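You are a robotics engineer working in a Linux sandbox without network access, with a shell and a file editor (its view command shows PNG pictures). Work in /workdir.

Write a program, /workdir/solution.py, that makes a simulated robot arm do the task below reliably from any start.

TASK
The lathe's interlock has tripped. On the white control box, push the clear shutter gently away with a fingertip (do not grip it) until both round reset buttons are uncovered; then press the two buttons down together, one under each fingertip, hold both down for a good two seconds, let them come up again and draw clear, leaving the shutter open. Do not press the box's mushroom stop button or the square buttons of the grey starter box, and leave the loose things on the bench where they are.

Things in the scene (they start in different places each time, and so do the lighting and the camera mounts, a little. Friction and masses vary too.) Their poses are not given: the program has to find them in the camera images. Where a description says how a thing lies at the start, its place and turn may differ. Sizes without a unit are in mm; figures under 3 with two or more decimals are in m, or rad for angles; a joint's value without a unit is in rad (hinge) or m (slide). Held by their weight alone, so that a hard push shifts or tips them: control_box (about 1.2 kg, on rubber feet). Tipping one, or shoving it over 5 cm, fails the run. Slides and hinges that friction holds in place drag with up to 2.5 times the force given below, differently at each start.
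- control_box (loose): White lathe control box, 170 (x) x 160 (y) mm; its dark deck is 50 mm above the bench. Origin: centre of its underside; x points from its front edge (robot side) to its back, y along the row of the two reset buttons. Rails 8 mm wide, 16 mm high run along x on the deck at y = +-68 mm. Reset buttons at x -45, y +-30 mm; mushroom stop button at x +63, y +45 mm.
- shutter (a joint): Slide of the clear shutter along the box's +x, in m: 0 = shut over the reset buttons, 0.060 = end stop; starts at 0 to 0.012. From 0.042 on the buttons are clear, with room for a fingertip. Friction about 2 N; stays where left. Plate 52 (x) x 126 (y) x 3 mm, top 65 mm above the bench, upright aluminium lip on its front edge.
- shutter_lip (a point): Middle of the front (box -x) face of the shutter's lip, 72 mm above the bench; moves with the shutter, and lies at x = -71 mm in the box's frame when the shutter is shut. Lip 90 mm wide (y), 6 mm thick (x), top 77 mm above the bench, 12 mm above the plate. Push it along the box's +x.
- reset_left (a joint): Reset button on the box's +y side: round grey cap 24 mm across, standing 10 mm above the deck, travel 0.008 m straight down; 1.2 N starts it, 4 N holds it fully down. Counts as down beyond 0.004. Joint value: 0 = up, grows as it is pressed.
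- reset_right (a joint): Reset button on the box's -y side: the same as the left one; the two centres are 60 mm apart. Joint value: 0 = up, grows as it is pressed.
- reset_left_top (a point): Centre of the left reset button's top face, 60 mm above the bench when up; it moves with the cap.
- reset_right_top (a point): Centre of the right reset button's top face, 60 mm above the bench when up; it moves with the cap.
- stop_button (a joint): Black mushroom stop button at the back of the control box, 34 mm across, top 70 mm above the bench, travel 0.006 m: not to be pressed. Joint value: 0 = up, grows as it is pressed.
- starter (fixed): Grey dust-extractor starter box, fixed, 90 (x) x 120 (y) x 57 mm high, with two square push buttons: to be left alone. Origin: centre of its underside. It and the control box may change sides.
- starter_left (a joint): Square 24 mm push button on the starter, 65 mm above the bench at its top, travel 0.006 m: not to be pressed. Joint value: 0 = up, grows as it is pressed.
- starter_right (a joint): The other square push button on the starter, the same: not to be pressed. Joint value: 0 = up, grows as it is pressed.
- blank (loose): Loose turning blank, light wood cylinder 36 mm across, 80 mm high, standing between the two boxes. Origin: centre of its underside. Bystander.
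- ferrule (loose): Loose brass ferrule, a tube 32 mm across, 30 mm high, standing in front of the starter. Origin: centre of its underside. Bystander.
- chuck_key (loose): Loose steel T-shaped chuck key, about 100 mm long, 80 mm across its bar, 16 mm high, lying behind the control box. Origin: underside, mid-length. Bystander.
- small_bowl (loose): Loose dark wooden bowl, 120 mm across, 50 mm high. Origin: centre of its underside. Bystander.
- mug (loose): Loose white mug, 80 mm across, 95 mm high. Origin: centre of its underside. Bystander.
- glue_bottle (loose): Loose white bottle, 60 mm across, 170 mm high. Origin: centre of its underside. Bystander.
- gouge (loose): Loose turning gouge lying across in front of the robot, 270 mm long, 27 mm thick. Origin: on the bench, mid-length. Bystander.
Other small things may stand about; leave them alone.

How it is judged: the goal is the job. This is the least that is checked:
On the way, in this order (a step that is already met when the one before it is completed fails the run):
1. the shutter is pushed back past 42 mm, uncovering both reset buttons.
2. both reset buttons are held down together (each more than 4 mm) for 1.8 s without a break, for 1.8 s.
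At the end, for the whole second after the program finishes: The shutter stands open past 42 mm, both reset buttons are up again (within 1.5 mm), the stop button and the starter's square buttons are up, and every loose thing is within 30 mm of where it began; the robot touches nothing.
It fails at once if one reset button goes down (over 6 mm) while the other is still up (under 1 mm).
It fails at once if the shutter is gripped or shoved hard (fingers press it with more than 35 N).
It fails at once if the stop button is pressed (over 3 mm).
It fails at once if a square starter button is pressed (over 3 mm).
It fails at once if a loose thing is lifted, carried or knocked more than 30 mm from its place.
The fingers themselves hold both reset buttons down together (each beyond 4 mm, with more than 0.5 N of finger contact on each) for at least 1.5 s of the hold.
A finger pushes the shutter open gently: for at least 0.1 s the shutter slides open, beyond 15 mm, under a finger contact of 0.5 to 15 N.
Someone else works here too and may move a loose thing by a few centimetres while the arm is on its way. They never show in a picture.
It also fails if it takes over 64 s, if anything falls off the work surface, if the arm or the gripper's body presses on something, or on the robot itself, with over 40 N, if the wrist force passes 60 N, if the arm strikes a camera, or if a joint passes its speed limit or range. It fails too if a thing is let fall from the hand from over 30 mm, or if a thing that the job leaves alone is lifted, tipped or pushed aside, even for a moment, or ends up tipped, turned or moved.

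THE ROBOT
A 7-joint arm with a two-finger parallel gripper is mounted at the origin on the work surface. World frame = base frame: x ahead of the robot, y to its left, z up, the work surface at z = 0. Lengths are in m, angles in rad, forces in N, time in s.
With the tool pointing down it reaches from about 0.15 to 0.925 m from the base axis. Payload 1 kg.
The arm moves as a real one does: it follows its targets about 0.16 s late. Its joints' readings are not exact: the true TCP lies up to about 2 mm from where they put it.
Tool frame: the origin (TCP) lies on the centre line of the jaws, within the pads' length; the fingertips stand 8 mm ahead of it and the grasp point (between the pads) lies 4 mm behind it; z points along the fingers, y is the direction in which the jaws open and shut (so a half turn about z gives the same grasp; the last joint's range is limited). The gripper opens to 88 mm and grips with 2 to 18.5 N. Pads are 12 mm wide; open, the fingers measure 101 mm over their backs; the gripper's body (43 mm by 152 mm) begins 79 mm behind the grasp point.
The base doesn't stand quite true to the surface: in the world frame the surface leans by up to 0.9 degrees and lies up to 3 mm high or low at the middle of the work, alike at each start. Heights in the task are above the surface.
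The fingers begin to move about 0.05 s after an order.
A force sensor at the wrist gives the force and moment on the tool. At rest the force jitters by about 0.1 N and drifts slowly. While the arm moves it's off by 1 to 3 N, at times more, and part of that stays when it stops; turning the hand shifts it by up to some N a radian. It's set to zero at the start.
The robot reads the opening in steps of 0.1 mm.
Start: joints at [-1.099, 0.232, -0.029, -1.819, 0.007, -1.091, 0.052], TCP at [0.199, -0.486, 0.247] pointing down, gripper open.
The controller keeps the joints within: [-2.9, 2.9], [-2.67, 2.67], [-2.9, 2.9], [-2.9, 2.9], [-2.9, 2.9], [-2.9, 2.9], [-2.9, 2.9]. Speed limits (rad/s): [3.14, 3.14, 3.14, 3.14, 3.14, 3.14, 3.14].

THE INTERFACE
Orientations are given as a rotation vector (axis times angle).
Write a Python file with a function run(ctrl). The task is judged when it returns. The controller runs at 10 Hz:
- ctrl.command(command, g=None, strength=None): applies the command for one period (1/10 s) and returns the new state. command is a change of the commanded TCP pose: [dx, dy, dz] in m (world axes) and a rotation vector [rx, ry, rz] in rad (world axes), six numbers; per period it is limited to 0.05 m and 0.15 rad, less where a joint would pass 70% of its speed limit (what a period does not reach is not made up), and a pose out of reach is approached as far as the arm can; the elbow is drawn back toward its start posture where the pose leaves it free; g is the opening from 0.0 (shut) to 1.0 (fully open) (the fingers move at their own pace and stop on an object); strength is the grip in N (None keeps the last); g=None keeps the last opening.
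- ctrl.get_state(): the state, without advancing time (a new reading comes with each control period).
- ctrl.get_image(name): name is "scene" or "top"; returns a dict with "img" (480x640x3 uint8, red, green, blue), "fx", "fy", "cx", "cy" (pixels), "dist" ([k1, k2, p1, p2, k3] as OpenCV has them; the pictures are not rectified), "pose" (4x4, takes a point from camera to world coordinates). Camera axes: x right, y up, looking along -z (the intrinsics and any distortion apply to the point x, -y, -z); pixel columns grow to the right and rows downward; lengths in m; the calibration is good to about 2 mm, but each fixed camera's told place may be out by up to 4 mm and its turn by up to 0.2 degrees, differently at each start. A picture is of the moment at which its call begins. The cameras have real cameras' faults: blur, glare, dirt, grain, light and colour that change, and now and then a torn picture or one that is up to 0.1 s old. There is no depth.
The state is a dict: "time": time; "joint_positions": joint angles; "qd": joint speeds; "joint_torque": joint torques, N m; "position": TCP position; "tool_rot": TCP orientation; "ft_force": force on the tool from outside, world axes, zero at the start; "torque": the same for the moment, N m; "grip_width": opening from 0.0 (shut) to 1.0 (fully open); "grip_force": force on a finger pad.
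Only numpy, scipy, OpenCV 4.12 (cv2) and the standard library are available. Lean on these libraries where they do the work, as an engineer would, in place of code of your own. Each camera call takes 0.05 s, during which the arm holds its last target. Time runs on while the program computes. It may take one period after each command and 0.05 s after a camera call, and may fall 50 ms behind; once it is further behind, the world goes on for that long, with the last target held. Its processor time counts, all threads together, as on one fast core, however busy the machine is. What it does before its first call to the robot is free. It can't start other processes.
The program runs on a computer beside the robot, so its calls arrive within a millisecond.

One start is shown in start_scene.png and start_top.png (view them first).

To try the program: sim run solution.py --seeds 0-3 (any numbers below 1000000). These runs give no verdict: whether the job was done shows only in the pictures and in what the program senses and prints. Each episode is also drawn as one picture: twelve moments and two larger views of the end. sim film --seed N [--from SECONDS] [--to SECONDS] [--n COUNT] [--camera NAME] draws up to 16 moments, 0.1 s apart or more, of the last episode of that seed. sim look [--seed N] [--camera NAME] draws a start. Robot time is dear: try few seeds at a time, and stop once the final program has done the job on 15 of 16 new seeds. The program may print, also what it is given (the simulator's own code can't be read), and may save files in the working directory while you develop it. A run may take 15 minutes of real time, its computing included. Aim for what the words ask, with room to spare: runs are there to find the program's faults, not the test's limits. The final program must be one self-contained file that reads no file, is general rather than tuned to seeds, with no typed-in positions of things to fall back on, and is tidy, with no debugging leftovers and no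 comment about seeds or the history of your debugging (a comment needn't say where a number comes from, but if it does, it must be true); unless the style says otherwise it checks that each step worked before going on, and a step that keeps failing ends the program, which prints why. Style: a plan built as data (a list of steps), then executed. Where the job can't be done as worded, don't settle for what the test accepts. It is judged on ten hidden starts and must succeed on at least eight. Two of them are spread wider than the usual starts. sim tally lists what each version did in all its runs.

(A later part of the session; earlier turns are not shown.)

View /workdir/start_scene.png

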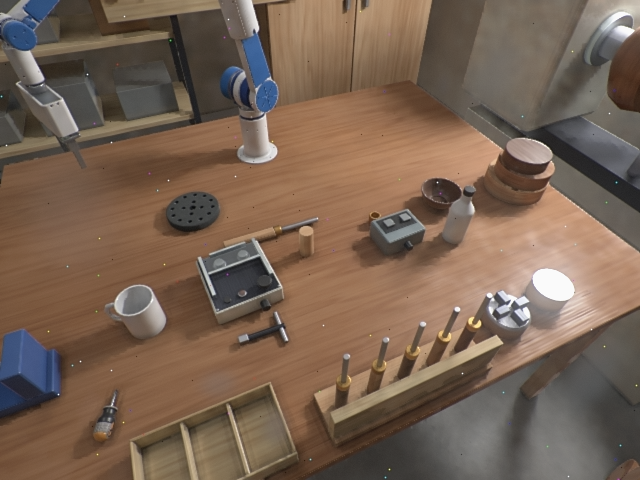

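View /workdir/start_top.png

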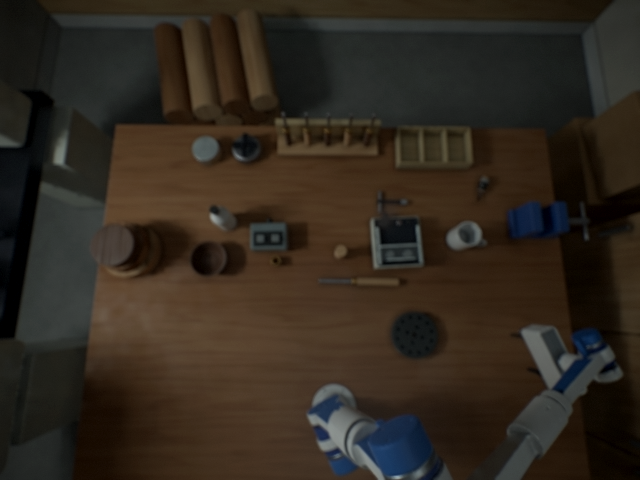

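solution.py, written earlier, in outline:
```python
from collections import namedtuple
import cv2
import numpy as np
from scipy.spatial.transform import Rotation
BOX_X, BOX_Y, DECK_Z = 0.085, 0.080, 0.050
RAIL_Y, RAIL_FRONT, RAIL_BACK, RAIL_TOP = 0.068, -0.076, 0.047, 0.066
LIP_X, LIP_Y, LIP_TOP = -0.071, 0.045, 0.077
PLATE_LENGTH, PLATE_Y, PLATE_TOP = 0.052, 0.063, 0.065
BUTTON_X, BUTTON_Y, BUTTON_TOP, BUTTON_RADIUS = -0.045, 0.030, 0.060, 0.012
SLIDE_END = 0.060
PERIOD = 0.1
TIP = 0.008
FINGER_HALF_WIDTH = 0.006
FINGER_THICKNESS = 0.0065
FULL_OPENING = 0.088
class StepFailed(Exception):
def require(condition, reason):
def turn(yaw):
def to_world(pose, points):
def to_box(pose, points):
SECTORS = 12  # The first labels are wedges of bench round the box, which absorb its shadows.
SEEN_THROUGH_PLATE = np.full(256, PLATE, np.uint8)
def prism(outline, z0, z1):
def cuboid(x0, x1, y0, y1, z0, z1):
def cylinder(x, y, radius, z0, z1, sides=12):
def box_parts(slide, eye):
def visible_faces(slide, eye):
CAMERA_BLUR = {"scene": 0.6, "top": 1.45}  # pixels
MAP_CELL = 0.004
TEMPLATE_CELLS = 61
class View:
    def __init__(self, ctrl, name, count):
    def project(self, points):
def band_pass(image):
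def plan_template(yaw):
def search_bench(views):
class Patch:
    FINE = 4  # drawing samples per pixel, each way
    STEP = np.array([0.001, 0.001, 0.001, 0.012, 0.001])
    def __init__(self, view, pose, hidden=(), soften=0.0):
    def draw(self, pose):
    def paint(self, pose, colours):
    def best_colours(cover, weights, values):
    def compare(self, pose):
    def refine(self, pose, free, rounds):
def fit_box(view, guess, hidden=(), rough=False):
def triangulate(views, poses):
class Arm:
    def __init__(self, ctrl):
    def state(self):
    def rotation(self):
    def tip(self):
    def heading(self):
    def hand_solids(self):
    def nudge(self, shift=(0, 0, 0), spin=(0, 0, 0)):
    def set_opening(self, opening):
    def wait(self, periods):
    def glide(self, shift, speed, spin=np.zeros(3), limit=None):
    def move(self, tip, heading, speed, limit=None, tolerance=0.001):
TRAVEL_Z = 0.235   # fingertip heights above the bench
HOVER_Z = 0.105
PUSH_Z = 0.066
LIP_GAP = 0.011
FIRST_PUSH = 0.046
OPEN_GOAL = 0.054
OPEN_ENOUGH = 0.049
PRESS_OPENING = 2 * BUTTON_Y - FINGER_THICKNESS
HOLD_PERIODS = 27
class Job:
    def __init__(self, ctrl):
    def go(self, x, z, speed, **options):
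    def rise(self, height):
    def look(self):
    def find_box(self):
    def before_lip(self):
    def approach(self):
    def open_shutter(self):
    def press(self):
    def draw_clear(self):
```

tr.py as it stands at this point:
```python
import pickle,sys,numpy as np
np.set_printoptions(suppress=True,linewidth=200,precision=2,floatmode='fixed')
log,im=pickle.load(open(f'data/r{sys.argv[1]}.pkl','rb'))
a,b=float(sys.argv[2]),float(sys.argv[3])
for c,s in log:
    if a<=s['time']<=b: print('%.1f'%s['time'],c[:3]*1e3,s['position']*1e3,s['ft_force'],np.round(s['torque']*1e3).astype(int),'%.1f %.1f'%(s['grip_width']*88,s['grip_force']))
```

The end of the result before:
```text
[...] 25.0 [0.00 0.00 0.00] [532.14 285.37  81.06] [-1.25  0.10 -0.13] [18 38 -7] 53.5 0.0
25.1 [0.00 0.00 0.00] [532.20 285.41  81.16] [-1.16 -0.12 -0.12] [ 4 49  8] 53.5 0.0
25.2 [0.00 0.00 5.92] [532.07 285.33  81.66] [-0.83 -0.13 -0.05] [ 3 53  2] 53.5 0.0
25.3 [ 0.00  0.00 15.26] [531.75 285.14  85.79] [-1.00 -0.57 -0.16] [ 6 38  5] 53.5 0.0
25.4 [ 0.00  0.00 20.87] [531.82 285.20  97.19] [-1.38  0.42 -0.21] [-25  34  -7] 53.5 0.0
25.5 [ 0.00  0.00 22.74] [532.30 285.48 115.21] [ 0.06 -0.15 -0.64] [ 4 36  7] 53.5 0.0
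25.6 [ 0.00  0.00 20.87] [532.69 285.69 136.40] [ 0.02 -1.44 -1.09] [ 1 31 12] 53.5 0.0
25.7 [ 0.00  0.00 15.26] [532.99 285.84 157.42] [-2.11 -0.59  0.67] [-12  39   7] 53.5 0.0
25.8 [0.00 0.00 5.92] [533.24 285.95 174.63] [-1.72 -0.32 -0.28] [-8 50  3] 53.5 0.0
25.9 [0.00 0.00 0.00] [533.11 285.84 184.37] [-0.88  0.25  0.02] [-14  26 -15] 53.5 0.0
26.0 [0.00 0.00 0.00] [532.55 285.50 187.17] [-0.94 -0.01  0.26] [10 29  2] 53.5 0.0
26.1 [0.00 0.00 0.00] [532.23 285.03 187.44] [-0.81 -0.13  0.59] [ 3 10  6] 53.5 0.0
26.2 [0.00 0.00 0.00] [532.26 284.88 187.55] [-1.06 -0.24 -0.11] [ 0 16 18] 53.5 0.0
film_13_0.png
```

View /workdir/pics/film_13_0.png

```bash
cd /workdir; sim film --seed 0 --from 8.5 --to 23 --n 6 --camera scene; cat > crops.py <<'E'
import pickle,sys,numpy as np,cv2
from solution import *
log,im=pickle.load(open(f'data/r{sys.argv[1]}.pkl','rb'))
p=log[-1][1]['position'].copy();p[2]=.08
class C:
    def __init__(s,r):s.r=r
    def get_image(s,n):return s.r
o=[];t=-9
for n,s,r in im:
    if n=='scene' and s['time']-t>.6:
        t=s['time'];v=View(C(r),n,1);x,y=v.project(p)[0].astype(int)
        c=cv2.resize(r['img'][y-70:y+70,x-70:x+70,::-1],(560,560),interpolation=cv2.INTER_CUBIC);cv2.putText(c,'%.1f'%t,(5,25),0,.8,(0,255,0),2);o.append(c)
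while len(o)%3:o.append(o[0]*0)
cv2.imwrite('crops.png',np.vstack([np.hstack(o[i:i+3]) for i in range(0,len(o),3)]))
E
python3 crops.py 0
```

View /workdir/crops.png

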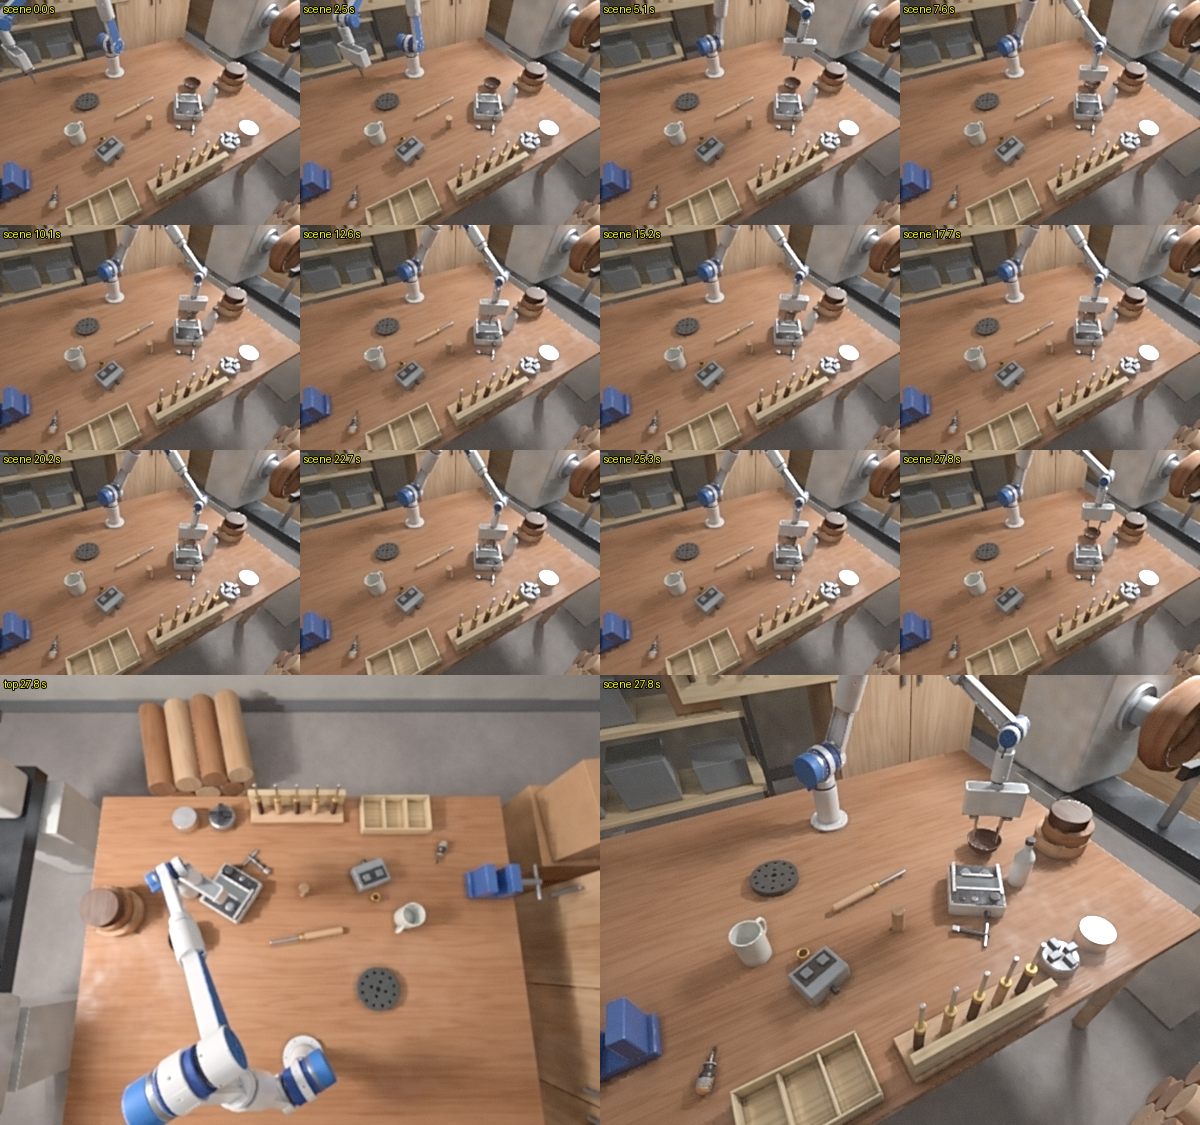

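```text
picture: /workdir/pics/part_0_0.png
```

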